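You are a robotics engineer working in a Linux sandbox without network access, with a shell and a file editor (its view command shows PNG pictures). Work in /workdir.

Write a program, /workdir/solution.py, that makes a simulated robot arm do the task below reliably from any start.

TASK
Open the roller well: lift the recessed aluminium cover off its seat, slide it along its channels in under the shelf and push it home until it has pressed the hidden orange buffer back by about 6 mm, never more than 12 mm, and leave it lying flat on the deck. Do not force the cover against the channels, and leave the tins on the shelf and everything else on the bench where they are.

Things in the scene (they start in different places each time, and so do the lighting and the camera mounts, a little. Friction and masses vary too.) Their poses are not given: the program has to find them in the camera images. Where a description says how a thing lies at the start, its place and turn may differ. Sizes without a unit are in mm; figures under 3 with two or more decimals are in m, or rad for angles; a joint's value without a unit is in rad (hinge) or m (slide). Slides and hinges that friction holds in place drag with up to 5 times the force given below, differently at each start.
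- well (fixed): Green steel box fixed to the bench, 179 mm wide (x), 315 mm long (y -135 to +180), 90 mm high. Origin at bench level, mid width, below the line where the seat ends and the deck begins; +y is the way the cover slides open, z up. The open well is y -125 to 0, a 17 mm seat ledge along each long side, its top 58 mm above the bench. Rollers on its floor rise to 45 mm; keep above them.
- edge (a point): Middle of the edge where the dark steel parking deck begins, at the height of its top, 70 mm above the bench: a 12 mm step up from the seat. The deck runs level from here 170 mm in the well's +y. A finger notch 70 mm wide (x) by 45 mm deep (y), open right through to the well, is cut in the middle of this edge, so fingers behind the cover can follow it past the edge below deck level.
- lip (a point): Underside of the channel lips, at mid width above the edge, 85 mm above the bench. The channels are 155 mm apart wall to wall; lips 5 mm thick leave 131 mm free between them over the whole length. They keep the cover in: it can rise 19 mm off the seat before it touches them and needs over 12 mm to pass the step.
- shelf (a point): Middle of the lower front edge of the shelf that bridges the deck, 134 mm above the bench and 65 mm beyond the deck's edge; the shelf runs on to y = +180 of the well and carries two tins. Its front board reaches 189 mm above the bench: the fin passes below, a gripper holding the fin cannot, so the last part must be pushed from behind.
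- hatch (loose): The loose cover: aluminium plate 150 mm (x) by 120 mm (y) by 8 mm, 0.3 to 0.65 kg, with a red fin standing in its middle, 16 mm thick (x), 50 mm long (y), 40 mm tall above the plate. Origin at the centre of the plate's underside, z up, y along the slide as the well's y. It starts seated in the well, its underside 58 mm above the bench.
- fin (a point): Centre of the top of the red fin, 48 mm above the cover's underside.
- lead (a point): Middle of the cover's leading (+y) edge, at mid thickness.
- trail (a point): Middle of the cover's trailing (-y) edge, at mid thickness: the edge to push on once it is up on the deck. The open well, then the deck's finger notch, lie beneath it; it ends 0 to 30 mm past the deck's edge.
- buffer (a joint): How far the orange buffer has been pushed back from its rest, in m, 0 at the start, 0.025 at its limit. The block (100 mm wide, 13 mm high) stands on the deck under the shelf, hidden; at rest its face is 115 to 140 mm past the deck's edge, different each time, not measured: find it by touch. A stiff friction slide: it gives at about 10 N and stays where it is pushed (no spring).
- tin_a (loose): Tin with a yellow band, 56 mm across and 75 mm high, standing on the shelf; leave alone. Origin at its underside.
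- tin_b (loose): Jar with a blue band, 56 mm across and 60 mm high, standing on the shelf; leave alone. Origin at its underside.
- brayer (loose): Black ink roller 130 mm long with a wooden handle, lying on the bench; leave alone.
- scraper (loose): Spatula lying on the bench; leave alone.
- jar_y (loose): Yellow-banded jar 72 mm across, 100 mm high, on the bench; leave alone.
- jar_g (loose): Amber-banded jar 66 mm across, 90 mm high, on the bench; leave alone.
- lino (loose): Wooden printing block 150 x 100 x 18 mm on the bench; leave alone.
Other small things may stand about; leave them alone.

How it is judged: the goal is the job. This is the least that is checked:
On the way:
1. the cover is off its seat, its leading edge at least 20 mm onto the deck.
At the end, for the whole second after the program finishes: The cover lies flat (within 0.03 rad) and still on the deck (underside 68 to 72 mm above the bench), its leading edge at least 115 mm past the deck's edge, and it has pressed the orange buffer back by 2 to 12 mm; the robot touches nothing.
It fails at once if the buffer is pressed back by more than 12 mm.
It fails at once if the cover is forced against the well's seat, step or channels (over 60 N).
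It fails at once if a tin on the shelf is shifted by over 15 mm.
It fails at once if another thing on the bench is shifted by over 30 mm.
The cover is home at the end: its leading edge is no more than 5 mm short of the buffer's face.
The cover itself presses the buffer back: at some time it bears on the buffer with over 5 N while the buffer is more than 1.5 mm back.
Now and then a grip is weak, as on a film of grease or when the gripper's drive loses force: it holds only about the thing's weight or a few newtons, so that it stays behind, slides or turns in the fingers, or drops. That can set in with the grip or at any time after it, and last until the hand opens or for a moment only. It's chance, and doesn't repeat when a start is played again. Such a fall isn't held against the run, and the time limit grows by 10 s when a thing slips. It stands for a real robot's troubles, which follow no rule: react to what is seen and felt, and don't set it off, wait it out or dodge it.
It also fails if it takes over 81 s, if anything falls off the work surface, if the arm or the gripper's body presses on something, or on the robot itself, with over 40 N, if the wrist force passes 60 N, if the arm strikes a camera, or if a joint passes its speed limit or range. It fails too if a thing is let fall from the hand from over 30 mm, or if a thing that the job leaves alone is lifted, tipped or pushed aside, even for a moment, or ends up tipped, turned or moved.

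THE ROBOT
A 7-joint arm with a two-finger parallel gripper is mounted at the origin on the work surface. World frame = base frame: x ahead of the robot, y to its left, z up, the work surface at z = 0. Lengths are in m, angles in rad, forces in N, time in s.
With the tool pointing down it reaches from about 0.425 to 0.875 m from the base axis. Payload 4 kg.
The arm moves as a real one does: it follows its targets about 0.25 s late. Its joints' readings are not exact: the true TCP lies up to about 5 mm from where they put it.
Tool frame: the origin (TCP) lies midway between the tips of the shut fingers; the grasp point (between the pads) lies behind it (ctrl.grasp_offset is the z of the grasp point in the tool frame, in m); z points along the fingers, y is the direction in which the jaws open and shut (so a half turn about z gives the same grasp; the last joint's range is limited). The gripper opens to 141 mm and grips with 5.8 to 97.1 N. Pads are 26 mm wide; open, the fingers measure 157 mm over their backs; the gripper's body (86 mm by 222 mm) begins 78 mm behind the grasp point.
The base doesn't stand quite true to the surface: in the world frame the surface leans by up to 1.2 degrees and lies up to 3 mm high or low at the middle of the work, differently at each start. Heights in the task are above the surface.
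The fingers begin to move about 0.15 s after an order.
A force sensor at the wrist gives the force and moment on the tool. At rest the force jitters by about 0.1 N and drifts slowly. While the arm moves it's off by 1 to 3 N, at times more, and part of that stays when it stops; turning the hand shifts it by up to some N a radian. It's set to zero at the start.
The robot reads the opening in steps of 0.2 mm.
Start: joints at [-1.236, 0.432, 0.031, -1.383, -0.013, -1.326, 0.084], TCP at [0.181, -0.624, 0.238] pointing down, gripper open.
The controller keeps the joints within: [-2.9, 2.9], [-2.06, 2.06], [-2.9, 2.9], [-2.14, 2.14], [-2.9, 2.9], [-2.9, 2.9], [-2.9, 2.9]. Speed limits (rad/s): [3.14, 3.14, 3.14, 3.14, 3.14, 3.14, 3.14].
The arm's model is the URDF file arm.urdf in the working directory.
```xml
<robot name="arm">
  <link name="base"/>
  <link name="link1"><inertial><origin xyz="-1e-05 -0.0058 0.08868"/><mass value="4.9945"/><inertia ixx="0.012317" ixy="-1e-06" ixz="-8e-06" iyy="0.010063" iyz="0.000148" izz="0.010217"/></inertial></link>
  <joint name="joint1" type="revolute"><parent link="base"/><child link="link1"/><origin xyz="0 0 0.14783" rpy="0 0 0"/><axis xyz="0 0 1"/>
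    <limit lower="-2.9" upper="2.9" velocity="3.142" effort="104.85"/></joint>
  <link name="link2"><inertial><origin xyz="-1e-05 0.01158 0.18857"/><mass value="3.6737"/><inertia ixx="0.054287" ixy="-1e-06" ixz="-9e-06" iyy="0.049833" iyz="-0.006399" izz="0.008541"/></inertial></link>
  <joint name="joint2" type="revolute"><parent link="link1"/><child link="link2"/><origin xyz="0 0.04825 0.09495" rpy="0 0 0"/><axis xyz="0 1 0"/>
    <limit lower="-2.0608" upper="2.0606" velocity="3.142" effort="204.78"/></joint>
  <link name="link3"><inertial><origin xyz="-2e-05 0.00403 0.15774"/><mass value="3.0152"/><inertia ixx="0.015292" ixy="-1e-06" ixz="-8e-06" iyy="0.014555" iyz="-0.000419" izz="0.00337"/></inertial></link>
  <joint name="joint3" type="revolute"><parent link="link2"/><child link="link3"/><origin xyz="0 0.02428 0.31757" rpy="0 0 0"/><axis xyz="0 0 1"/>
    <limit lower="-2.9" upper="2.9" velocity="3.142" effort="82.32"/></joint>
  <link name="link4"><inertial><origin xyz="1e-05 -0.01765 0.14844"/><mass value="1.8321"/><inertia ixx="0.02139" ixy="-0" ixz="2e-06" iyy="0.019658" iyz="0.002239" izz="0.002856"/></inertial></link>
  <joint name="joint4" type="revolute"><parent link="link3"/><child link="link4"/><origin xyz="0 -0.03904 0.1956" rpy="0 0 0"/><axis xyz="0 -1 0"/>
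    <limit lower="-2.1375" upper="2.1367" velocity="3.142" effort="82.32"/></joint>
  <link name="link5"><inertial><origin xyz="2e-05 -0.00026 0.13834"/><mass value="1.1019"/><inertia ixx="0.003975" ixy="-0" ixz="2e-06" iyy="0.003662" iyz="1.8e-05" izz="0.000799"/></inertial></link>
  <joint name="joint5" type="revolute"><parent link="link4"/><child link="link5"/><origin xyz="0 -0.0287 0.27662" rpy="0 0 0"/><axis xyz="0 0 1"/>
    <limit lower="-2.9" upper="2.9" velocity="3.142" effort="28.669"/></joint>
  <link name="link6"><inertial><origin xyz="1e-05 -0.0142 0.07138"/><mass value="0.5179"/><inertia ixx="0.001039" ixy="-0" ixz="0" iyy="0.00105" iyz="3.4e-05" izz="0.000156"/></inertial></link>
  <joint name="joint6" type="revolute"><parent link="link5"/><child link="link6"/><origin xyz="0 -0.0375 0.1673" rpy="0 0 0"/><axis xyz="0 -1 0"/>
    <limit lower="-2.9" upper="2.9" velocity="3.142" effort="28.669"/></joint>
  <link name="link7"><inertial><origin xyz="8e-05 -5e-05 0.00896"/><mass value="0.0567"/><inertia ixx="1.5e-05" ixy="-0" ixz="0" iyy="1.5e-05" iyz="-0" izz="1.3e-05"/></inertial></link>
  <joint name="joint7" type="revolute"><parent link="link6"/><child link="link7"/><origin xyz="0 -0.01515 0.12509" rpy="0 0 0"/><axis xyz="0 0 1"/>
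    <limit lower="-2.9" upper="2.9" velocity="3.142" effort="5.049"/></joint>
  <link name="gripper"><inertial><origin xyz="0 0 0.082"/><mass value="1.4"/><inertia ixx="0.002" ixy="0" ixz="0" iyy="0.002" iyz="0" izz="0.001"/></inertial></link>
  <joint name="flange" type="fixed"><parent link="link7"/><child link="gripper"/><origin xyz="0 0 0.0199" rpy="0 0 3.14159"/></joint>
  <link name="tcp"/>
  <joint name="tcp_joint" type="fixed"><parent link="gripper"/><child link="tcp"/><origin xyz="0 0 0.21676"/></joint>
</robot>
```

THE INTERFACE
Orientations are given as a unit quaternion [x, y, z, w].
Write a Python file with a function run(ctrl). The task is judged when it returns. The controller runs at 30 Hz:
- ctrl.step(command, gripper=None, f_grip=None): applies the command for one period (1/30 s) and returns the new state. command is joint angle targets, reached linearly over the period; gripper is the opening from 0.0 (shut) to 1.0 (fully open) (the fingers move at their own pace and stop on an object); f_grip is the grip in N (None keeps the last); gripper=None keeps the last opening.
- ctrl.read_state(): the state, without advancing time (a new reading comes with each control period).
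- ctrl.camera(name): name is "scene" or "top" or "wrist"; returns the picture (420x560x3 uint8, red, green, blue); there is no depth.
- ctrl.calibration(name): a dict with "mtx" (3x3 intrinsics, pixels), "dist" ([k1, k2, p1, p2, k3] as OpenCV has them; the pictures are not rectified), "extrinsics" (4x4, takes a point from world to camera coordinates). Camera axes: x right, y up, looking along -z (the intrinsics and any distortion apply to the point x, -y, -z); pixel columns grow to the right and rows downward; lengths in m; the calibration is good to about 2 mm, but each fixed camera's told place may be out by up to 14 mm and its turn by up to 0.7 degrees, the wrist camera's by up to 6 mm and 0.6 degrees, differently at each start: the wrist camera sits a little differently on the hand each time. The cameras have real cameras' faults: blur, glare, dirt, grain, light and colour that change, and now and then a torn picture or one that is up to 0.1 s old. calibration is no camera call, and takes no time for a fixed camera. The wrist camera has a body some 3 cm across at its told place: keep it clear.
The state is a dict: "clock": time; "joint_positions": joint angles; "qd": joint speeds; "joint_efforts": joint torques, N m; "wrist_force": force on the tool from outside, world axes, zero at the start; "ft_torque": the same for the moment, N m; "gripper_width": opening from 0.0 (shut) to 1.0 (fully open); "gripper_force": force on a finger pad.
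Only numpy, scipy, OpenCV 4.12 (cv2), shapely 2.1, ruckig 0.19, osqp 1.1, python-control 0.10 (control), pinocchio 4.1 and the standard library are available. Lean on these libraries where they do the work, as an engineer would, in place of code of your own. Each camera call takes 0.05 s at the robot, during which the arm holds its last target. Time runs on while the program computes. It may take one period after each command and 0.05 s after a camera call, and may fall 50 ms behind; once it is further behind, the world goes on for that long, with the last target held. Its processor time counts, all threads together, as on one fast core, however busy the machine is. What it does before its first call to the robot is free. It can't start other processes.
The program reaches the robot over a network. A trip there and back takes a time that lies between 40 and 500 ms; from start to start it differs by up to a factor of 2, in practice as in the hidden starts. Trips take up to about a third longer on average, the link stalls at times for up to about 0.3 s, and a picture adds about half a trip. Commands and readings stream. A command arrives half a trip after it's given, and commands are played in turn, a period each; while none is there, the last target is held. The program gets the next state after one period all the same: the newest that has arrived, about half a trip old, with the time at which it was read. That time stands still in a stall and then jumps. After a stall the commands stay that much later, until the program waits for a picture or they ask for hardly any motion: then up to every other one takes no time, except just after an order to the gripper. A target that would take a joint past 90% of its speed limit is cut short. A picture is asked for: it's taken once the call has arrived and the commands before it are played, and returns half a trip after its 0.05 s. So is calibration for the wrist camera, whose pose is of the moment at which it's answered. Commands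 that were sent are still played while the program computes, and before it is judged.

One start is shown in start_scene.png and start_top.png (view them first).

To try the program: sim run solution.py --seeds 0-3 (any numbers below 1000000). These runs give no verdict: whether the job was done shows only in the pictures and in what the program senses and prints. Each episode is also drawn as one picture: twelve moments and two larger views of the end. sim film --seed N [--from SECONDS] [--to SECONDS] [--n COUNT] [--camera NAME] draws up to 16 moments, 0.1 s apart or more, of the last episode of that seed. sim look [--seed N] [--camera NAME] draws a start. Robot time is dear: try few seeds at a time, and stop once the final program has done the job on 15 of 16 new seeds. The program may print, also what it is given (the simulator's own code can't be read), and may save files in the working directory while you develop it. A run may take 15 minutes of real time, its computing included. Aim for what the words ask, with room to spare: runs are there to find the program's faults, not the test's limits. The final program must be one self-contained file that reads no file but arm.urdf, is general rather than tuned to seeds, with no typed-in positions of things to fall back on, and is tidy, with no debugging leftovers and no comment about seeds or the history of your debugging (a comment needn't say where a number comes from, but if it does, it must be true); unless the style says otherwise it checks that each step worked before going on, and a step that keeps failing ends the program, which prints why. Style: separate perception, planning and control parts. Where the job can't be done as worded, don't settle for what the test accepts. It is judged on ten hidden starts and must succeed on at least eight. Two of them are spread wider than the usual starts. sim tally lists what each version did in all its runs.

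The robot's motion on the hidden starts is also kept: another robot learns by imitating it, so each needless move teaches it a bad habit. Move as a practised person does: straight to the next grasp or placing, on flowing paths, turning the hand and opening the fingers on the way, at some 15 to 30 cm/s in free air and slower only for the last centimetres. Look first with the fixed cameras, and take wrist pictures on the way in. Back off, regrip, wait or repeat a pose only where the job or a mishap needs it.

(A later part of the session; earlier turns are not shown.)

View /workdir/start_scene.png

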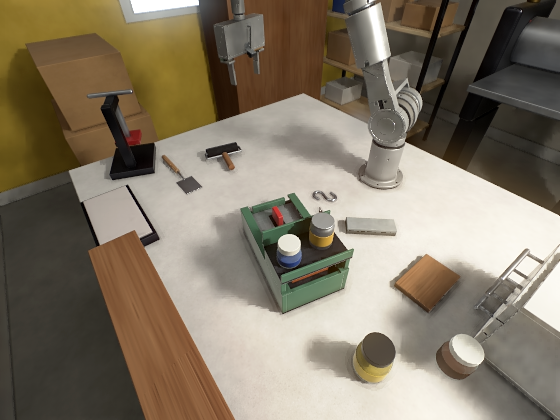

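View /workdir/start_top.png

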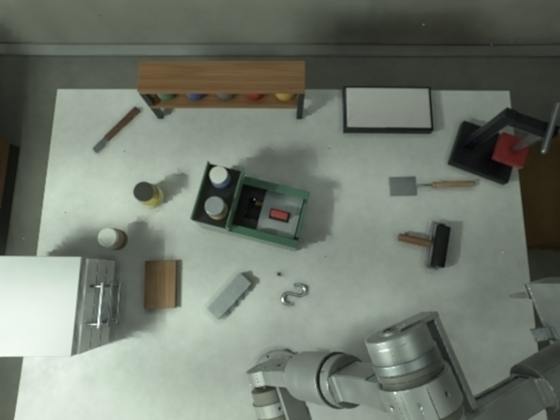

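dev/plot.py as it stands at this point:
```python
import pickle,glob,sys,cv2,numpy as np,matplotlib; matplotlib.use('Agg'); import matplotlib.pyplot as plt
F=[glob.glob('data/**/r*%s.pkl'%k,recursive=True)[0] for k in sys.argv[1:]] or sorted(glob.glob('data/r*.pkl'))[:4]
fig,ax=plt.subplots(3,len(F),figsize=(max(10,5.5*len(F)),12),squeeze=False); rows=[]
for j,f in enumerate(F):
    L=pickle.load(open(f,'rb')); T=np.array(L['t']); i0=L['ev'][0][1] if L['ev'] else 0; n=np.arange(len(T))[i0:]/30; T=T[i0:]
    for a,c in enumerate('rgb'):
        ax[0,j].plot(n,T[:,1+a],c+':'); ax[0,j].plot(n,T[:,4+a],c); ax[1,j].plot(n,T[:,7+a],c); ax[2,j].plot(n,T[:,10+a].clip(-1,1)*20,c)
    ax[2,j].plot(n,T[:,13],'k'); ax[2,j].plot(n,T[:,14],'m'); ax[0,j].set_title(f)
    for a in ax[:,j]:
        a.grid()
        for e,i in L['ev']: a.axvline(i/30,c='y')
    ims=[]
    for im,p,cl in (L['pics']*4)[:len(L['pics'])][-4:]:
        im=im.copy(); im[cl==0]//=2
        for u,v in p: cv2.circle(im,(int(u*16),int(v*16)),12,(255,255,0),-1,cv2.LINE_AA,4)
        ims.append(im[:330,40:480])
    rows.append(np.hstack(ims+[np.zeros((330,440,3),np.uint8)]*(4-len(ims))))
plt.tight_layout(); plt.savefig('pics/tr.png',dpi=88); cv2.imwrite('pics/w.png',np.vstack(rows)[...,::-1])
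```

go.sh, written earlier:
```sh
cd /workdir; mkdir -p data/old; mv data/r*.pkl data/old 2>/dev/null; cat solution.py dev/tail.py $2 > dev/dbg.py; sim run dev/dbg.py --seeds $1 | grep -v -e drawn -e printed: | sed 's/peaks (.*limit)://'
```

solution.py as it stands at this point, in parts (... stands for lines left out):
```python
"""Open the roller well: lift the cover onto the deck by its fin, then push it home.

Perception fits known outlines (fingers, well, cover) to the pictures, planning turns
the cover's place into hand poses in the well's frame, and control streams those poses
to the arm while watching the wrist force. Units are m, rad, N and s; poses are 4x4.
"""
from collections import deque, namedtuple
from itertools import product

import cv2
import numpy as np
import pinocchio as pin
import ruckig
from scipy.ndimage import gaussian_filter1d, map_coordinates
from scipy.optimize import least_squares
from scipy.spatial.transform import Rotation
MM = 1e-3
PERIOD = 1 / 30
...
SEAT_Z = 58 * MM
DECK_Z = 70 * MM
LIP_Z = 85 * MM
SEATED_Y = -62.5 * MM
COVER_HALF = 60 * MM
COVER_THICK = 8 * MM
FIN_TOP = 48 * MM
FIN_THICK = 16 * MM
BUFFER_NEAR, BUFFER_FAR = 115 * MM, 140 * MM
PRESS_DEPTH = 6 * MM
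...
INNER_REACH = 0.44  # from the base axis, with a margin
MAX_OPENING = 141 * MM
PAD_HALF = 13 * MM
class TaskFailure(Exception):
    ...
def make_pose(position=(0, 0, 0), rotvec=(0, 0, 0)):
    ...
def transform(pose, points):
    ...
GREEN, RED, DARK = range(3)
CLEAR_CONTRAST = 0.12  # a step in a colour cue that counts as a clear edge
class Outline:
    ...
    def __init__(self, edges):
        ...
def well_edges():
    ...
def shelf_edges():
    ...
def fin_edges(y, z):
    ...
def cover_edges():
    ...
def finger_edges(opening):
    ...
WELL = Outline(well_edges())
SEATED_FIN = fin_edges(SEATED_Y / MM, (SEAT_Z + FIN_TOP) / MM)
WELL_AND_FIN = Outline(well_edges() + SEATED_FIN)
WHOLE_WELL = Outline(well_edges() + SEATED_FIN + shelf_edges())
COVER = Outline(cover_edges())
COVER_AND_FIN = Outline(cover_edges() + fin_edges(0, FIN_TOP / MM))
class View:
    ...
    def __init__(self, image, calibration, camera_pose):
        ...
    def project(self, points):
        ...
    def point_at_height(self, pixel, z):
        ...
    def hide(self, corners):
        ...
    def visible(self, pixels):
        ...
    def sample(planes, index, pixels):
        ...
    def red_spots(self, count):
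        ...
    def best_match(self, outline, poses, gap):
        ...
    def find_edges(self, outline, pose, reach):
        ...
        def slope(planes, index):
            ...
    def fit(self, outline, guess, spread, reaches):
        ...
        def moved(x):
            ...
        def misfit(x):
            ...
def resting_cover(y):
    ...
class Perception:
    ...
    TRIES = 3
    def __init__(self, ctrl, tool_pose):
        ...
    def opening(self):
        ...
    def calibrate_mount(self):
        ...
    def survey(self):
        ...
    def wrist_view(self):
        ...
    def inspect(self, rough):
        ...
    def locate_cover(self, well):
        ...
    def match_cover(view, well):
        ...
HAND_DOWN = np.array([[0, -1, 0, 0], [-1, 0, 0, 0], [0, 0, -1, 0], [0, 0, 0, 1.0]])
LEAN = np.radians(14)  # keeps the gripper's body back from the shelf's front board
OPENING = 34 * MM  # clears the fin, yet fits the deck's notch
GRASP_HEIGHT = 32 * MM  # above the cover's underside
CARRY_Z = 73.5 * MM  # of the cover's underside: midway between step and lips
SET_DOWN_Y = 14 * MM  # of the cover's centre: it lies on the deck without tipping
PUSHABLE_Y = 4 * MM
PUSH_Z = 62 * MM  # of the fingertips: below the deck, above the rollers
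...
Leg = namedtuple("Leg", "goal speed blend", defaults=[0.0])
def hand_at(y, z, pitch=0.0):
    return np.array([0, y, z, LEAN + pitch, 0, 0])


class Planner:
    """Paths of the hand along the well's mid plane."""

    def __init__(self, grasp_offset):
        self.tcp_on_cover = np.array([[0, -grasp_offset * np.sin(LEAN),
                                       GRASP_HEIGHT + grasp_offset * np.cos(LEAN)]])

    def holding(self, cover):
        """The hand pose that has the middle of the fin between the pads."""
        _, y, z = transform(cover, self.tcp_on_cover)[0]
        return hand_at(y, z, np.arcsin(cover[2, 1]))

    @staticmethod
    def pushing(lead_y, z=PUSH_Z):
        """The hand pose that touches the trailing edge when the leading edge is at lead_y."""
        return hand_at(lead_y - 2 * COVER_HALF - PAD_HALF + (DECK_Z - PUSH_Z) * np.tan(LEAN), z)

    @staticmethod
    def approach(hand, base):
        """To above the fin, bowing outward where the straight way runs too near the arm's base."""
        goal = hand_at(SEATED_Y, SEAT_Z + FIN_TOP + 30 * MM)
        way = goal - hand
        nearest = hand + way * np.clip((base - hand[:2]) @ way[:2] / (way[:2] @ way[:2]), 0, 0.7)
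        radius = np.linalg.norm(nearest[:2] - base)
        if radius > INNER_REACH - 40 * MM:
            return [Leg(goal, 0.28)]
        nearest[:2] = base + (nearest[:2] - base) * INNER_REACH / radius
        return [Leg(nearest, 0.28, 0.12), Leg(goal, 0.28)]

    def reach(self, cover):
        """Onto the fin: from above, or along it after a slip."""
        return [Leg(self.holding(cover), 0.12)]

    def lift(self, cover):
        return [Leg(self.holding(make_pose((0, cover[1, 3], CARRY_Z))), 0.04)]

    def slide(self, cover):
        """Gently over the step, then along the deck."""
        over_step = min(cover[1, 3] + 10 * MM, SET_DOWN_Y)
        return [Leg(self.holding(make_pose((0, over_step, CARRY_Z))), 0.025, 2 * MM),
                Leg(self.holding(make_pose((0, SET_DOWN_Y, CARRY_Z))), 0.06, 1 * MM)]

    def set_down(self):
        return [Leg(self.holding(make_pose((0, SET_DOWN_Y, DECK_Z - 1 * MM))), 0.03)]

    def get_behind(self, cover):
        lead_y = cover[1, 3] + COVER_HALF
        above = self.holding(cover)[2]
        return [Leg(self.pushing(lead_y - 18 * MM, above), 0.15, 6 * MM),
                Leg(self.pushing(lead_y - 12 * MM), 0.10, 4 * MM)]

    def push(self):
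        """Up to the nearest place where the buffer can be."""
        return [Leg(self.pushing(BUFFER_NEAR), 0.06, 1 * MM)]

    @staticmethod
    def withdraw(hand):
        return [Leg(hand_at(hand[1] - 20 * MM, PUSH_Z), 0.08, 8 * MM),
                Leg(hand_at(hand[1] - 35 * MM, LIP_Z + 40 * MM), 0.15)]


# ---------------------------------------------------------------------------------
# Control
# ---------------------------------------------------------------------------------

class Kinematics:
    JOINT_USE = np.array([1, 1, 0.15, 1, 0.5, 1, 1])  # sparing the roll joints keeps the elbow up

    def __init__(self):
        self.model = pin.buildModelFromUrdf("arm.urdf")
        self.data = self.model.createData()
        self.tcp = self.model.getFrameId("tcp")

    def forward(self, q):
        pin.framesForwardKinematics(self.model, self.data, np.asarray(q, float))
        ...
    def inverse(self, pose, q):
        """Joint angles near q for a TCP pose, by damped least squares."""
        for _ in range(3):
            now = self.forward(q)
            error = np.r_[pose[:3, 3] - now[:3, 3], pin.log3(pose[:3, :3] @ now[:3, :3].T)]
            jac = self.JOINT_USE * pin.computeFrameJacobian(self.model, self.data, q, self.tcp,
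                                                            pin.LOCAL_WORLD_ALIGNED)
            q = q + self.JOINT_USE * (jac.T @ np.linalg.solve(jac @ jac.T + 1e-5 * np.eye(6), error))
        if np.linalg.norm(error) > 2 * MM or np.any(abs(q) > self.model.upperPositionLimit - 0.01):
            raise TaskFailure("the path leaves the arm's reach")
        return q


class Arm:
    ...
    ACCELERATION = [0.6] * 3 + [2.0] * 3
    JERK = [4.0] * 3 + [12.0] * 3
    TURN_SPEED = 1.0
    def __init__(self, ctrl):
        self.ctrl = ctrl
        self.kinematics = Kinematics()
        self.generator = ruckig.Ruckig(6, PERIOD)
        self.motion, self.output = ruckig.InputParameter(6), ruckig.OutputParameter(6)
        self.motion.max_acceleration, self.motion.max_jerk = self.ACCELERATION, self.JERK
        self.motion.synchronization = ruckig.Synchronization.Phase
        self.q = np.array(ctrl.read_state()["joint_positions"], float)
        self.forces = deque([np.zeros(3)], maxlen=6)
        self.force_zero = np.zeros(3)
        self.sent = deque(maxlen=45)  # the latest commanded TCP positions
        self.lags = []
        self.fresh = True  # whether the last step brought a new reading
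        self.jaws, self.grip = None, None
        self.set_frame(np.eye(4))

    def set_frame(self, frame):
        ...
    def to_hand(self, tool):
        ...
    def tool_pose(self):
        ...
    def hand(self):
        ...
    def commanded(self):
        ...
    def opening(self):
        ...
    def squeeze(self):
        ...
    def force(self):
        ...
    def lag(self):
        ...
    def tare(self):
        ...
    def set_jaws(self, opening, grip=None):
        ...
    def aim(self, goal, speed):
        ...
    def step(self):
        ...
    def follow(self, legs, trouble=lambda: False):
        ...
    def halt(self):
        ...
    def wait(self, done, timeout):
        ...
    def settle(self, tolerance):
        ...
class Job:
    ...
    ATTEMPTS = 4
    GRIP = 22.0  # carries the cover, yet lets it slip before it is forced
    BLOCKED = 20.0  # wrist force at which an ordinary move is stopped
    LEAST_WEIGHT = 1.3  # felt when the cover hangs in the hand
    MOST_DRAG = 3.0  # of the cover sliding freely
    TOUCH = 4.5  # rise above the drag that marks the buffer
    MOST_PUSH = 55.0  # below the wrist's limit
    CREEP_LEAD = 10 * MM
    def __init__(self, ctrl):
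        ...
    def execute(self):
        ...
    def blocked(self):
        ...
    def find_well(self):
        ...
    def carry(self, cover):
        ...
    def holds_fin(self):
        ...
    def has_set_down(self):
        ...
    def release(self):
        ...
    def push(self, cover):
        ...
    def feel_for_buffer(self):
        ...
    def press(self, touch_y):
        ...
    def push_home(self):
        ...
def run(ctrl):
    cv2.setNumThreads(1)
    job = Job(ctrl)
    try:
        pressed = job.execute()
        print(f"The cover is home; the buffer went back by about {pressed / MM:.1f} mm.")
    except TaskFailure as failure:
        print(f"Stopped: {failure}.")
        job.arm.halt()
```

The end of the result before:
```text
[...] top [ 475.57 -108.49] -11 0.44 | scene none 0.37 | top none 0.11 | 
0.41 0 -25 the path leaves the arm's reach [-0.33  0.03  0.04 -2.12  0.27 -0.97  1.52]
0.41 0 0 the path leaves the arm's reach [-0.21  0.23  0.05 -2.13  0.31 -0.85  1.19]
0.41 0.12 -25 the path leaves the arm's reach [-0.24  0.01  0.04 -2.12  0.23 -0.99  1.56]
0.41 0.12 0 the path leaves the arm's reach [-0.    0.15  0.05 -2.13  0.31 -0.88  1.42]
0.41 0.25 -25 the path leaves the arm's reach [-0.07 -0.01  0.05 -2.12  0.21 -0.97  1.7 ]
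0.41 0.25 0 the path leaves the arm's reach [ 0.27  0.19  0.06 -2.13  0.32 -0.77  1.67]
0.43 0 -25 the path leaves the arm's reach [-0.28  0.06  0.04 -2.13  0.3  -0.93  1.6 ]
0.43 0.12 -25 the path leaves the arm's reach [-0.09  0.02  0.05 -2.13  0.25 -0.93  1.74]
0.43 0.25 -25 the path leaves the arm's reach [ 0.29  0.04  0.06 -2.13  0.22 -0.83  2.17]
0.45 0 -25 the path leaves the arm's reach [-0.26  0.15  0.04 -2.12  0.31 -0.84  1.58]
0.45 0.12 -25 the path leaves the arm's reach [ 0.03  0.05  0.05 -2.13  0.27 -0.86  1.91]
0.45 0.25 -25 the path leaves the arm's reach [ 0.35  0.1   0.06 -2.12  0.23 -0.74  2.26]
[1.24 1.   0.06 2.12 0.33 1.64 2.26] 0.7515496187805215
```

```bash
cd /workdir; cat > dev/reach.py <<'E'
import sys; sys.path.insert(0,'.'); sys.dont_write_bytecode=True
from solution import *
np.set_printoptions(precision=2,suppress=True,linewidth=170)
K=Kinematics()
def sol(T,q3):
    def r(q): N=K.forward(q); return np.r_[T[:3,3]-N[:3,3],pin.log3(T[:3,:3]@N[:3,:3].T),q[2]-q3]
    return least_squares(r,[-.2,.3,q3,-1.9,.2,-1,1.3]).x
for x,y,a in((.45,0,-25),(.43,0,-25),(.41,0,0),(.41,0,-25)):
    W=make_pose((x,y,0),(0,0,np.radians(a)))
    for n,h in(('hover',hand_at(-.0625,.136)),('hover5',hand_at(-.0625,.136,-.16)),('grasp',hand_at(-.06,.079)),('behind',hand_at(-.075,.062))):
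        T=W@make_pose(*h.reshape(2,3))@HAND_DOWN; print(x,a,n,np.array([sol(T,q3)[3] for q3 in(-1,-.5,0,.5,1)]))
print(sol(T,-.7),sol(T,.7))
E
python3 dev/reach.py
```

```text
0.45 -25 hover [-1.93 -2.   -2.08 -2.15 -2.21]
0.45 -25 hover5 [-1.92 -1.99 -2.07 -2.14 -2.2 ]
0.45 -25 grasp [-1.98 -2.05 -2.14 -2.22 -2.28]
0.45 -25 behind [-1.99 -2.07 -2.15 -2.24 -2.31]
0.43 -25 hover [-1.97 -2.04 -2.12 -2.19 -2.24]
0.43 -25 hover5 [-1.96 -2.03 -2.11 -2.18 -2.24]
0.43 -25 grasp [-2.02 -2.1  -2.18 -2.26 -2.32]
0.43 -25 behind [-2.04 -2.11 -2.19 -2.28 -2.34]
0.41 0 hover [-1.88 -1.94 -2.02 -2.1  -2.16]
0.41 0 hover5 [-1.92 -1.99 -2.07 -2.14 -2.2 ]
0.41 0 grasp [-1.93 -2.   -2.08 -2.17 -2.24]
0.41 0 behind [-1.93 -2.   -2.09 -2.17 -2.25]
0.41 -25 hover [-2.02 -2.08 -2.15 -2.22 -2.27]
0.41 -25 hover5 [-2.01 -2.08 -2.15 -2.22 -2.27]
0.41 -25 grasp [-2.07 -2.14 -2.22 -2.29 -2.35]
0.41 -25 behind [-2.08 -2.15 -2.23 -2.31 -2.38]
[ 0.31  0.34 -0.7  -2.12  0.64 -0.84  1.2 ] [-0.91  0.07  0.7  -2.34  0.3  -0.71  1.57]
```

```bash
cd /workdir; python3 - <<'E'
s=open('solution.py').read()
def rep(a,b):
    global s
    assert a in s,a
    s=s.replace(a,b)
rep('''    JOINT_USE = np.array([1, 1, 0.15, 1, 0.5, 1, 1])  # sparing the roll joints keeps the elbow up

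    def __init__(self):
''','''    """The spare joint keeps the elbow up, and swings it out where it would fold too far."""

    SWING, ELBOW = 2, 3  # joint indices
    FOLDED = -1.95
    SWING_GAIN = 35.0

    def __init__(self, q_start):
        self.rest_swing = q_start[self.SWING]
''')
rep('''            error = np.r_[pose[:3, 3] - now[:3, 3], pin.log3(pose[:3, :3] @ now[:3, :3].T)]
            jac = self.JOINT_USE * pin.computeFrameJacobian(self.model, self.data, q, self.tcp,
                                                            pin.LOCAL_WORLD_ALIGNED)
            q = q + self.JOINT_USE * (jac.T @ np.linalg.solve(jac @ jac.T + 1e-5 * np.eye(6), error))
''','''            fold = max(self.FOLDED - q[self.ELBOW], 0)
            error = np.r_[pose[:3, 3] - now[:3, 3], pin.log3(pose[:3, :3] @ now[:3, :3].T),
                          self.rest_swing - self.SWING_GAIN * fold ** 2 - q[self.SWING]]
            jac = np.zeros((7, 7))
            jac[:6] = pin.computeFrameJacobian(self.model, self.data, q, self.tcp, pin.LOCAL_WORLD_ALIGNED)
            jac[6, [self.SWING, self.ELBOW]] = 1, -2 * self.SWING_GAIN * fold
            q = q + jac.T @ np.linalg.solve(jac @ jac.T + 1e-5 * np.eye(7), error)
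''')
rep('''        self.kinematics = Kinematics()
''','')
rep('''["joint_positions"], float)
''','''["joint_positions"], float)
        self.kinematics = Kinematics(self.q)
''')
open('solution.py','w').write(s)
E
python3 dev/off.py | tail -n +9 && bash dev/go.sh 11,6; python3 dev/plot.py; cp $(ls -t pics/film_*_11.png | head -1) pics/last.png
```

View /workdir/pics/tr.png

View /workdir/pics/last.png

```text
0.41 0.12 -25 the path leaves the arm's reach [ 0.92  0.47 -1.06 -2.13  0.87 -0.88  1.33]
[1.24 1.   0.91 2.11 0.8  1.65 2.33] 1.3113971387303156
seed 11: ran (17.88 s, 0.07 s of it while the program computed)
   {'wrist_N': 15.22, 'joint_speed': 0.23}
    The cover is home; the buffer went back by about 5.5 mm.
    log 18361687071 m0.42 m0.24 m0.34 m0.56 fit 0.82 [-4.7  2.4  2.6] [-0.1  0.   0.1] m0.57 fit 0.80 [443.7 -43.1  -7.9] [ -0.4  -0.2 -15.3] m0.78 fit 0.80 [  0.  -61.6  58. ] m0.83 fit 0.63 [ 0.5 11.9 70.2] | touch lead 132.0 TRAVEL 6.0 lag 12
seed 6: ran (19.63 s, 0.06 s of it while the program computed)
   {'wrist_N': 13.89, 'joint_speed': 0.18}
    The cover is home; the buffer went back by about 5.5 mm.
    log 18367188810 m0.60 m0.30 m0.46 m0.76 fit 1.00 [-0.4  1.7 -4.2] [ 0.1 -0.  -0.2] m0.59 fit 0.80 [480.8 101.8  -1.2] [ 0.1  0.3 -1.5] m0.73 fit 0.47 [  0.2 -63.3  58. ] m0.76 fit 0.67 [ 0.6 12.5 70.1] | touch lead 137.3 TRAVEL 5.9 lag 18
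2 run
```

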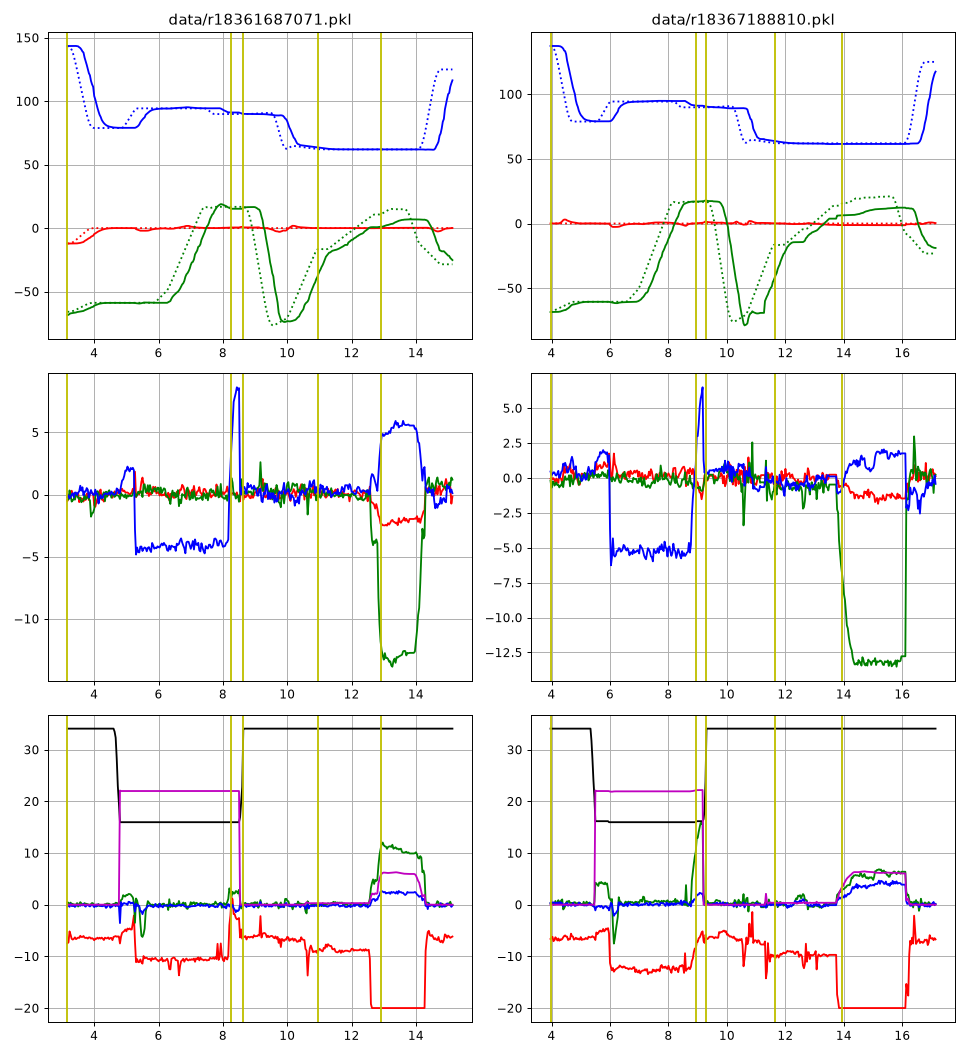

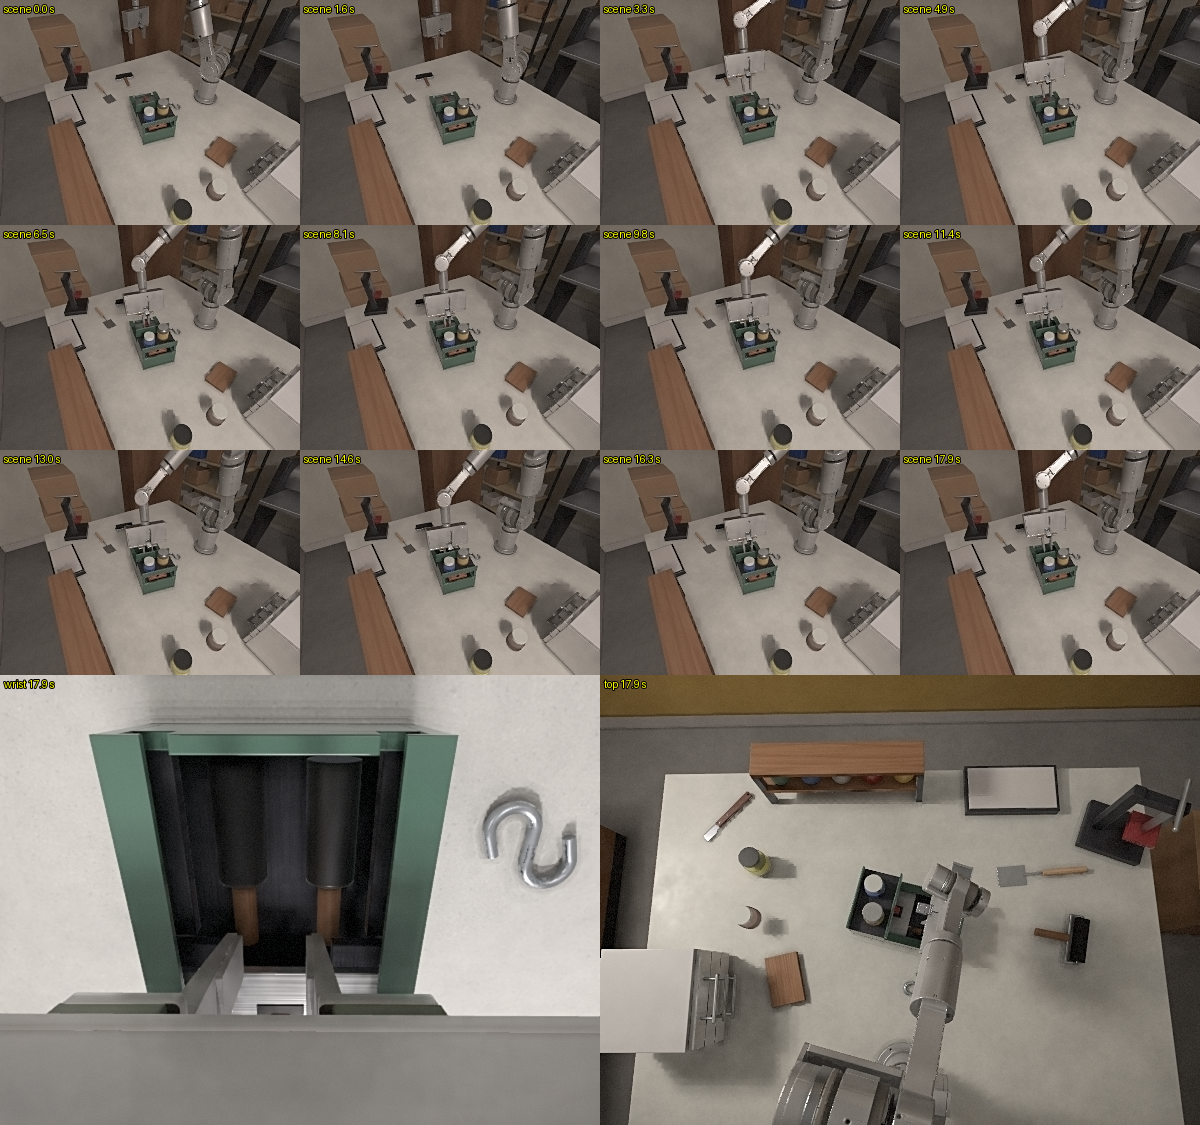

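```bash
cd /workdir; python3 - <<'E'
s=open('solution.py').read()
s=s.replace("        job.arm.halt()","        with suppress(TaskFailure):\n            job.arm.halt()").replace("from itertools","from contextlib import suppress\nfrom itertools")
open('solution.py','w').write(s)
E
sed -n '/^class Job/,$p' solution.py; sim run solution.py --seeds 1000-1007 | sed 's/peaks (.*limit)://' | grep -v printed:
```

```text
class Job:
    """The steps of the task, each checked before the next."""

    ATTEMPTS = 4
    GRIP = 22.0  # carries the cover, yet lets it slip before it is forced
    BLOCKED = 20.0  # wrist force at which an ordinary move is stopped
    LEAST_WEIGHT = 1.3  # felt when the cover hangs in the hand
    MOST_DRAG = 3.0  # of the cover sliding freely
    TOUCH = 4.5  # rise above the drag that marks the buffer
    MOST_PUSH = 55.0  # below the wrist's limit
    CREEP_LEAD = 10 * MM

    def __init__(self, ctrl):
        self.arm = Arm(ctrl)
        self.planner = Planner(ctrl.grasp_offset)
        self.perception = Perception(ctrl, self.arm.tool_pose)

    def execute(self):
        well, cover = self.find_well()
        for _ in range(self.ATTEMPTS):
            mishap = self.carry(cover)
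            self.release()
            cover = self.perception.locate_cover(well)
            if cover[1, 3] > PUSHABLE_Y:
                break
            print(f"The cover is not on the deck yet: {mishap or 'it slipped on the way'}.")
        else:
            raise TaskFailure(f"the cover was not on the deck after {self.ATTEMPTS} grasps")
        self.push(cover)
        return self.push_home()

    def blocked(self):
        return np.linalg.norm(self.arm.force) > self.BLOCKED

    def find_well(self):
        arm = self.arm
        rough = self.perception.survey()
        self.perception.calibrate_mount()
        arm.set_frame(rough)
        arm.set_jaws(OPENING, self.GRIP)
        base = np.linalg.inv(rough)[:2, 3]
        if not arm.follow(self.planner.approach(arm.commanded, base), self.blocked):
            raise TaskFailure("the hand met something on its way to the well")
        arm.settle(1 * MM)
        well, cover = self.perception.inspect(rough)
        arm.set_frame(well)
        return well, cover

    def carry(self, cover):
        """Take the cover by its fin onto the deck; returns what went wrong, if anything."""
        arm, planner = self.arm, self.planner
        if not arm.follow(planner.reach(cover), self.blocked):
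            return "the fingers met something beside the fin"
        arm.settle(4 * MM)
        arm.tare()
        arm.set_jaws(0.0, self.GRIP)
        arm.wait(lambda: arm.opening < FIN_THICK + 2 * MM, 2.0)
        if not arm.wait(self.holds_fin, 0.5):
            return "the fingers got no firm hold of the fin"
        if not arm.follow(planner.lift(cover), self.blocked):
            return "it caught while being lifted"
        arm.settle(2 * MM)
        if not arm.wait(lambda: arm.force[2] < -self.LEAST_WEIGHT, 0.4):
            return "it did not come up with the hand"
        if not arm.follow(planner.slide(cover), lambda: self.blocked() or not self.holds_fin()):
            return "it caught or slipped while sliding"
        arm.follow(planner.set_down())
        arm.wait(self.has_set_down, 1.0)
        return None

    def holds_fin(self):
        return abs(self.arm.opening - FIN_THICK) < 2.5 * MM and self.arm.squeeze > 0.75 * self.GRIP

    def has_set_down(self):
        arm = self.arm
        return arm.commanded[1] - arm.hand[1] < 5 * MM and arm.force[2] > -self.LEAST_WEIGHT

    def release(self):
        self.arm.set_jaws(OPENING)
        if not self.arm.wait(lambda: self.arm.opening > FIN_THICK + 6 * MM, 2.0):
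            raise TaskFailure("the fingers do not open")

    def push(self, cover):
        if not self.arm.follow(self.planner.get_behind(cover), self.blocked):
            raise TaskFailure("the fingers cannot get behind the cover")
        self.arm.tare()
        if not self.arm.follow(self.planner.push(), self.blocked):
            raise TaskFailure("the cover jams in its channels")

    def feel_for_buffer(self):
        """Creep on until the push stiffens; returns the hand's y at first touch.

        The command leads the last reading only by enough to load the buffer, so no delay
        on the link can carry the cover too far.
        """
        arm = self.arm
        first = self.planner.pushing(BUFFER_NEAR - 8 * MM)[1]
        last = self.planner.pushing(BUFFER_FAR + 10 * MM)[1]
        drags = []
        for _ in range(round(10 / PERIOD)):
            y, push = arm.hand[1], -arm.force[1]
            drags.append(np.clip(push, 0, self.MOST_DRAG))
            if y > first and push > np.median(drags) + self.TOUCH:
                return y
            if y > last:
                raise TaskFailure("no buffer was felt where it should be")
            arm.aim(hand_at(max(y + self.CREEP_LEAD, arm.commanded[1]), PUSH_Z), 0.02)
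            arm.step()
        raise TaskFailure("the cover jams short of the buffer")

    def press(self, touch_y):
        """Press the buffer back; returns False if what was touched gave way freely.

        The arm is springy, so the command must run well ahead before the buffer gives. The
        part of it that the readings do not yet show is kept within the travel still wanted.
        """
        arm = self.arm
        sent = deque((position[1] for position in arm.sent), maxlen=arm.lag + 2)
        for _ in range(round(15 / PERIOD)):
            wanted = touch_y + PRESS_DEPTH - arm.hand[1]
            if wanted < 0.5 * MM or np.linalg.norm(arm.force) > self.MOST_PUSH:
                break
            if -arm.force[1] < self.MOST_DRAG:
                return False
            if arm.fresh:
                arm.aim(hand_at(max(sent[0] + wanted, arm.commanded[1]), PUSH_Z), 0.015)
                sent.append(arm.commanded[1])
            arm.step()
        return True

    def push_home(self):
        """Find and press the buffer, then draw back; returns how far it was pressed."""
        arm = self.arm
        for _ in range(self.ATTEMPTS):
            touch_y = self.feel_for_buffer()
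            if self.press(touch_y):
                break
        else:
            raise TaskFailure("the buffer could not be told from the drag of the channels")
        pressed = arm.hand[1] - touch_y
        arm.follow(self.planner.withdraw(arm.hand))
        arm.settle(10 * MM)
        if pressed < PRESS_DEPTH / 2:
            raise TaskFailure(f"the buffer gave only {pressed / MM:.1f} mm under a safe push")
        return pressed


def run(ctrl):
    cv2.setNumThreads(1)
    job = Job(ctrl)
    try:
        pressed = job.execute()
        print(f"The cover is home; the buffer went back by about {pressed / MM:.1f} mm.")
    except TaskFailure as failure:
        print(f"Stopped: {failure}.")
        with suppress(TaskFailure):
            job.arm.halt()
seed 1000: ran (20.02 s, 0.06 s of it while the program computed)
   {'wrist_N': 14.51, 'joint_speed': 0.19}
    The cover is home; the buffer went back by about 5.7 mm.
seed 1001: ran (18.33 s, 0.11 s of it while the program computed)
   {'wrist_N': 13.58, 'joint_speed': 0.14}
    The cover is home; the buffer went back by about 5.6 mm.
seed 1002: ran (18.82 s, 0.07 s of it while the program computed)
   {'wrist_N': 16.53, 'joint_speed': 0.18}
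    The cover is home; the buffer went back by about 5.5 mm.
seed 1003: ran (19.4 s, 0.05 s of it while the program computed)
   {'wrist_N': 13.36, 'joint_speed': 0.15}
    The cover is home; the buffer went back by about 5.6 mm.
seed 1004: ran (18.28 s, 0.12 s of it while the program computed)
   {'wrist_N': 15.4, 'joint_speed': 0.18}
    The cover is home; the buffer went back by about 5.5 mm.
seed 1005: ran (18.13 s, 0.12 s of it while the program computed)
   {'wrist_N': 13.75, 'joint_speed': 0.17}
    The cover is home; the buffer went back by about 5.6 mm.
seed 1006: ran (17.58 s, 0.06 s of it while the program computed)
   {'wrist_N': 15.18, 'joint_speed': 0.19}
    The cover is home; the buffer went back by about 5.5 mm.
seed 1007: ran (18.06 s, 0.05 s of it while the program computed)
   {'wrist_N': 17.13, 'joint_speed': 0.2}
    The cover is home; the buffer went back by about 5.6 mm.
seed 1000 drawn, picture: /workdir/pics/film_45_1000.png
seed 1001 drawn, picture: /workdir/pics/film_45_1001.png
seed 1002 drawn, picture: /workdir/pics/film_45_1002.png
seed 1003 drawn, picture: /workdir/pics/film_45_1003.png
seed 1004 drawn, picture: /workdir/pics/film_45_1004.png
seed 1005 drawn, picture: /workdir/pics/film_45_1005.png
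seed 1006 drawn, picture: /workdir/pics/film_45_1006.png
seed 1007 drawn, picture: /workdir/pics/film_45_1007.png
8 run
```

```bash
cd /workdir; sim run solution.py --seeds 1008-1015 | sed 's/peaks (.*limit)://' | grep -v -e printed: -e drawn; python3 - <<'E'
import cv2,glob,numpy as np
I=[cv2.resize(cv2.imread(glob.glob('pics/film_*_%d.png'%s)[0])[675:],(640,242),interpolation=cv2.INTER_AREA) for s in range(1000,1016)]; I+=[0*I[0]]*2
cv2.imwrite('pics/ends.png',np.vstack([np.hstack(I[i:i+3]) for i in range(0,18,3)]))
E
sim tally | tail -20
```

View /workdir/pics/ends.png

```text
seed 1008: ran (29.22 s, 0.06 s of it while the program computed)
   {'wrist_N': 14.37, 'joint_speed': 0.21}
    The cover is not on the deck yet: it caught or slipped while sliding.
    The cover is not on the deck yet: it caught or slipped while sliding.
    The cover is home; the buffer went back by about 5.6 mm.
seed 1009: ran (20.45 s, 0.06 s of it while the program computed)
   {'wrist_N': 13.75, 'joint_speed': 0.15}
    The cover is home; the buffer went back by about 5.5 mm.
seed 1010: ran (18.77 s, 0.06 s of it while the program computed)
   {'wrist_N': 13.84, 'joint_speed': 0.15}
    The cover is home; the buffer went back by about 5.5 mm.
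seed 1011: ran (18.36 s, 0.06 s of it while the program computed)
   {'wrist_N': 14.08, 'joint_speed': 0.2}
    The cover is home; the buffer went back by about 5.6 mm.
seed 1012: ran (20.42 s, 0.07 s of it while the program computed)
   {'wrist_N': 17.67, 'joint_speed': 0.18}
    The cover is home; the buffer went back by about 5.5 mm.
seed 1013: ran (18.46 s, 0.14 s of it while the program computed)
   {'wrist_N': 14.73, 'joint_speed': 0.19}
    The cover is home; the buffer went back by about 5.5 mm.
seed 1014: ran (18.62 s, 0.07 s of it while the program computed)
   {'wrist_N': 13.19, 'joint_speed': 0.19}
    The cover is home; the buffer went back by about 5.6 mm.
seed 1015: ran (18.77 s, 0.06 s of it while the program computed)
   {'wrist_N': 13.59, 'joint_speed': 0.16}
    The cover is home; the buffer went back by about 5.5 mm.
8 run
version 1, dev/probe.py: 8 runs, on seeds 0-7; peak wrist force 1 N, highest fall 0 mm, largest shift of a thing to be left alone 0 mm
version 2, dev/probe2.py: 2 runs, on seeds 0-1; peak wrist force 1 N, highest fall 0 mm, largest shift of a thing to be left alone 0 mm
version 3, dev/dbg.py: 4 runs, on seeds 0-3; peak wrist force 11 N, highest fall 0 mm, largest shift of a thing to be left alone 0 mm
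version 4, dev/dbg.py: 4 runs, on seeds 0-3; peak wrist force 40 N, highest fall 0 mm, largest shift of a thing to be left alone 0 mm
version 5, dev/dbg.py: 3 runs, on seeds 0,4-5; peak wrist force 15 N, highest fall 0 mm, largest shift of a thing to be left alone 0 mm
version 6, dev/dbg.py: 2 runs, on seeds 6-7; peak wrist force 15 N, highest fall 0 mm, largest shift of a thing to be left alone 0 mm
version 7, dev/dbg.py: 4 runs, on seeds 8-11; peak wrist force 21 N, highest fall 1 mm, largest shift of a thing to be left alone 0 mm
version 8, dev/dbg.py: 4 runs, on seeds 12-15; peak wrist force 1 N, highest fall 0 mm, largest shift of a thing to be left alone 0 mm
version 9, dev/dbg.py: 4 runs, on seeds 12-15; peak wrist force 20 N, highest fall 1 mm, largest shift of a thing to be left alone 0 mm
version 10, dev/dbg.py: 2 runs, on seeds 6,11; peak wrist force 15 N, highest fall 0 mm, largest shift of a thing to be left alone 0 mm
version 11, solution.py as it stands: 16 runs, on seeds 1000-1015; peak wrist force 18 N, highest fall 0 mm, largest shift of a thing to be left alone 0 mm
```

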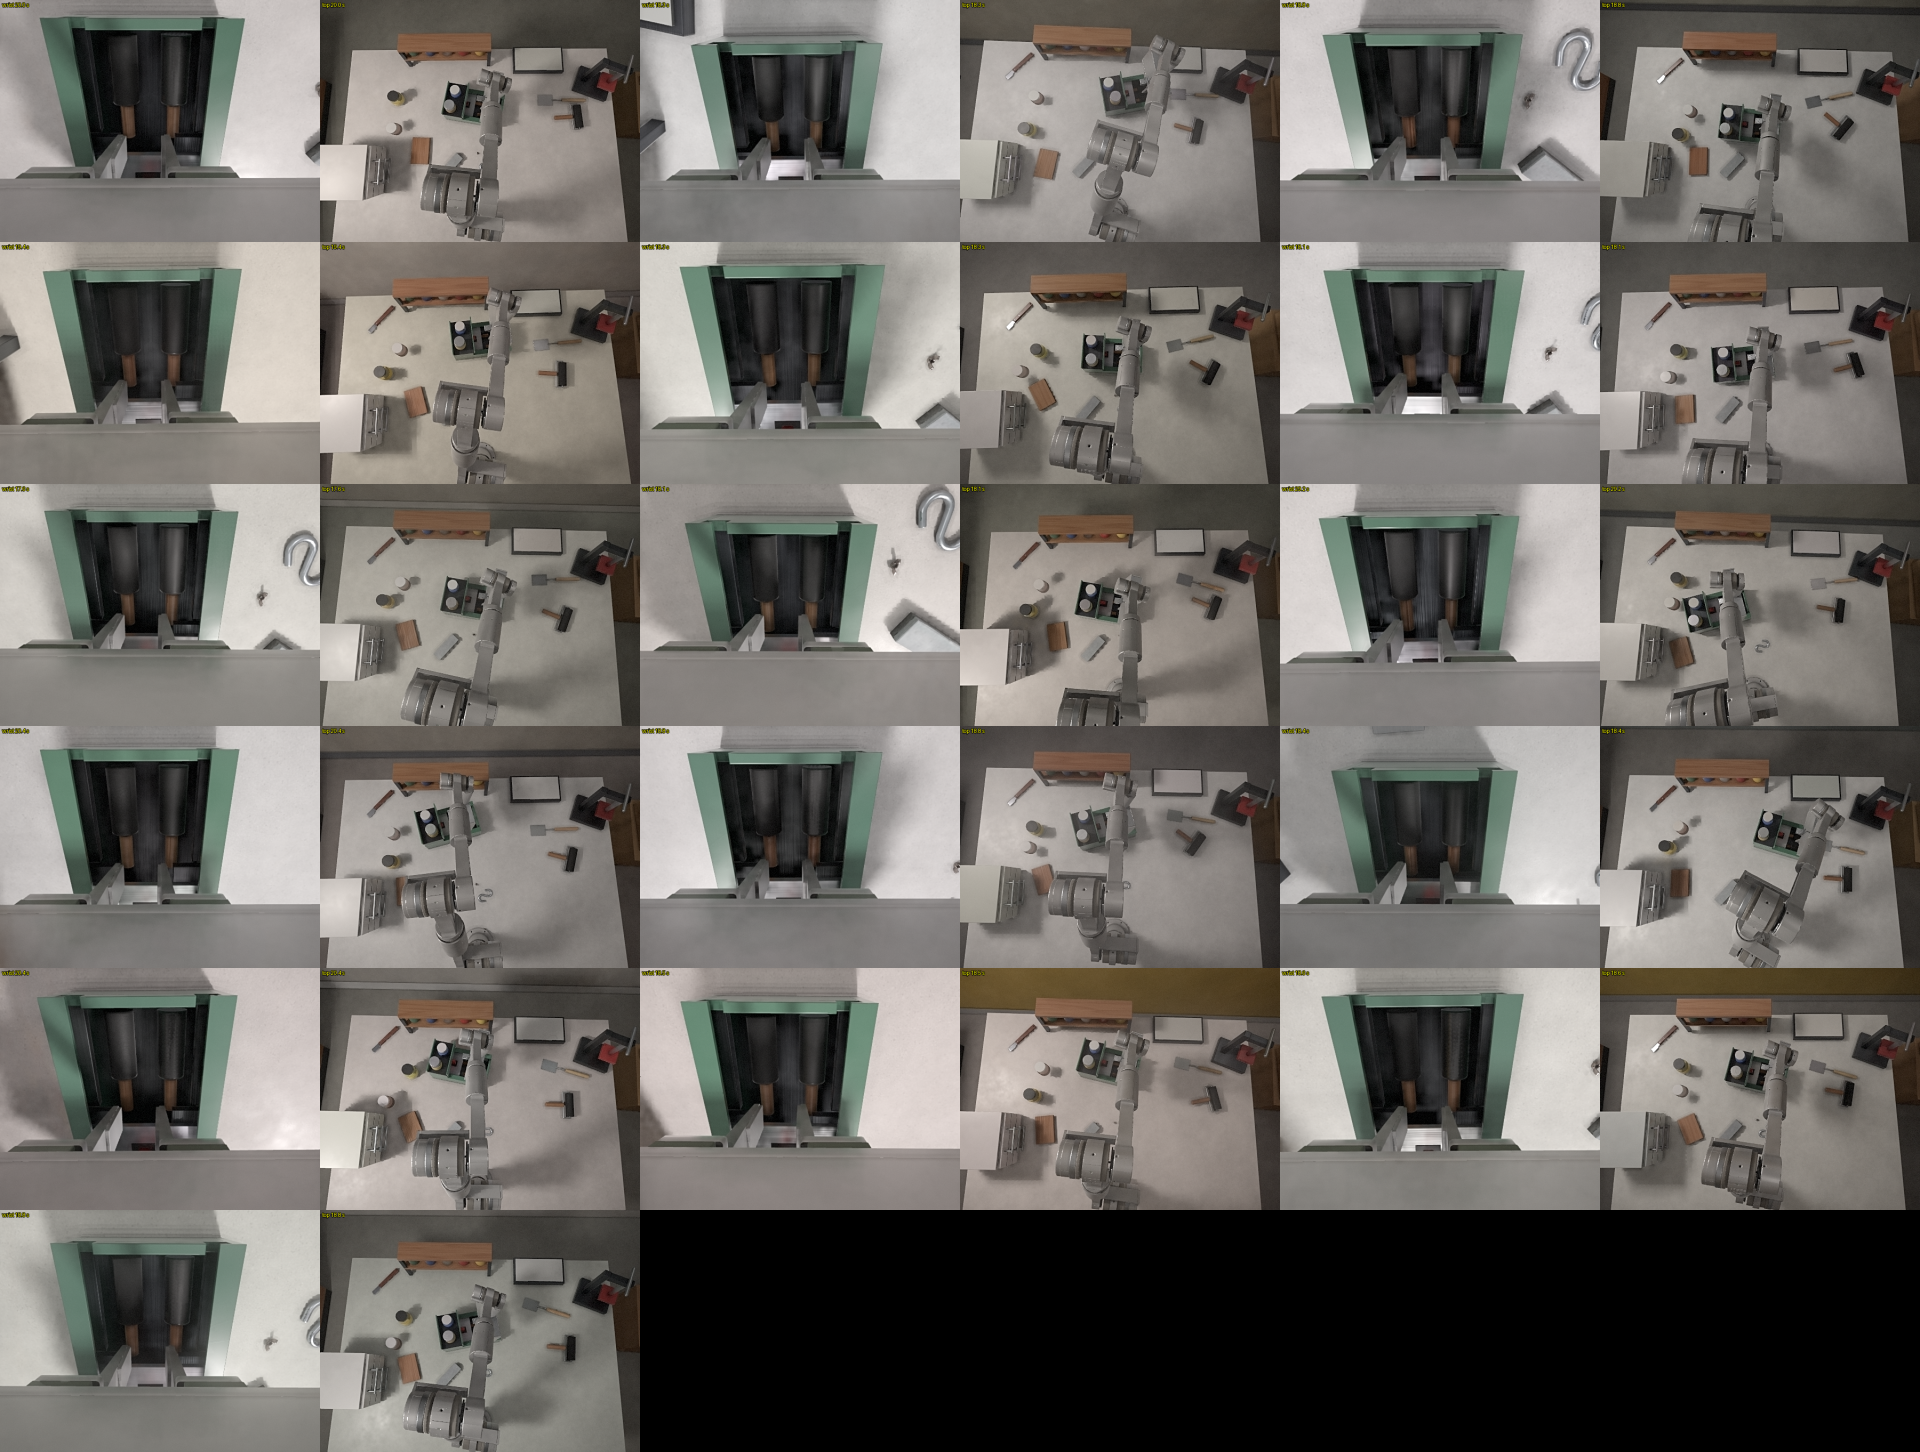

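```bash
cd /workdir; f=$(sim film --seed 1008 --from 7.5 --to 22.5 --n 16 --camera wrist | sed 's/picture: //'); cp $f pics/last.png
```

View /workdir/pics/last.png

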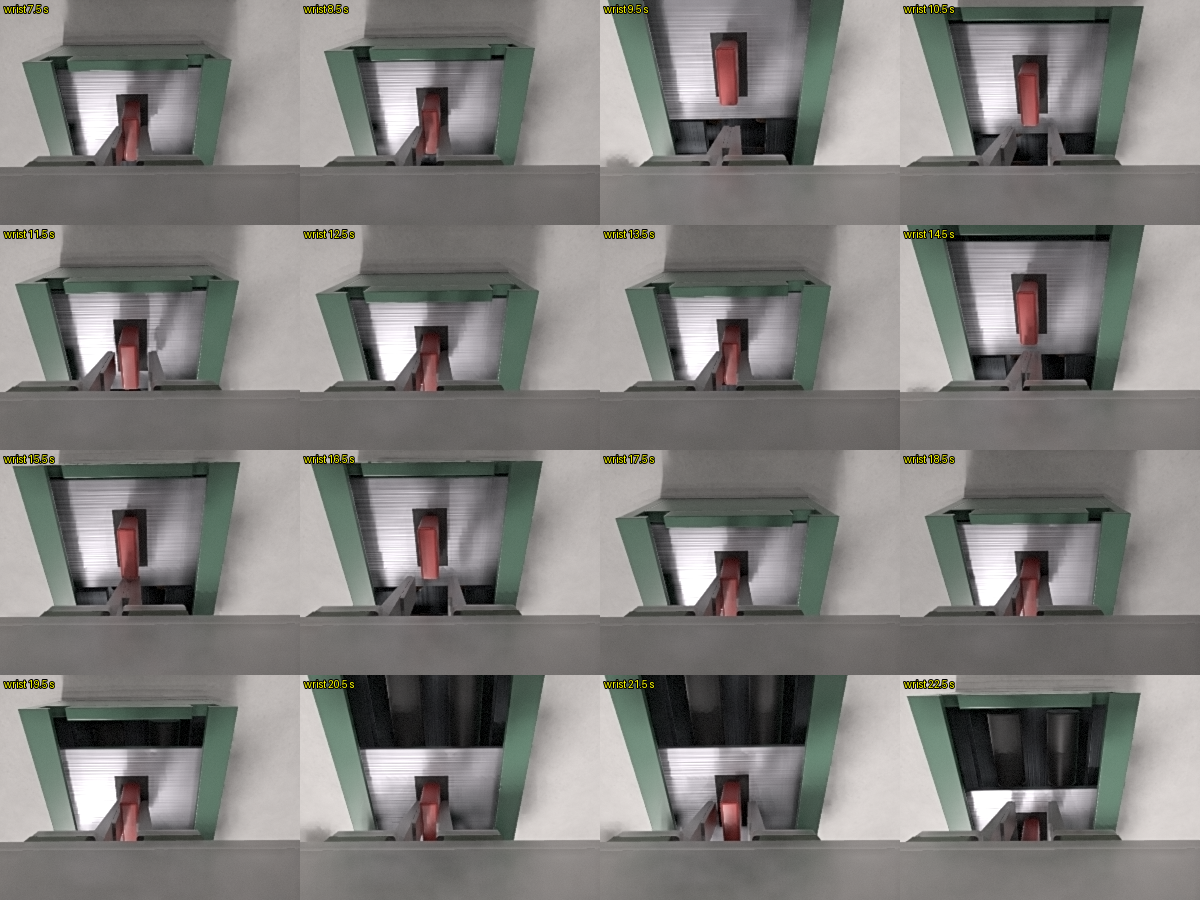

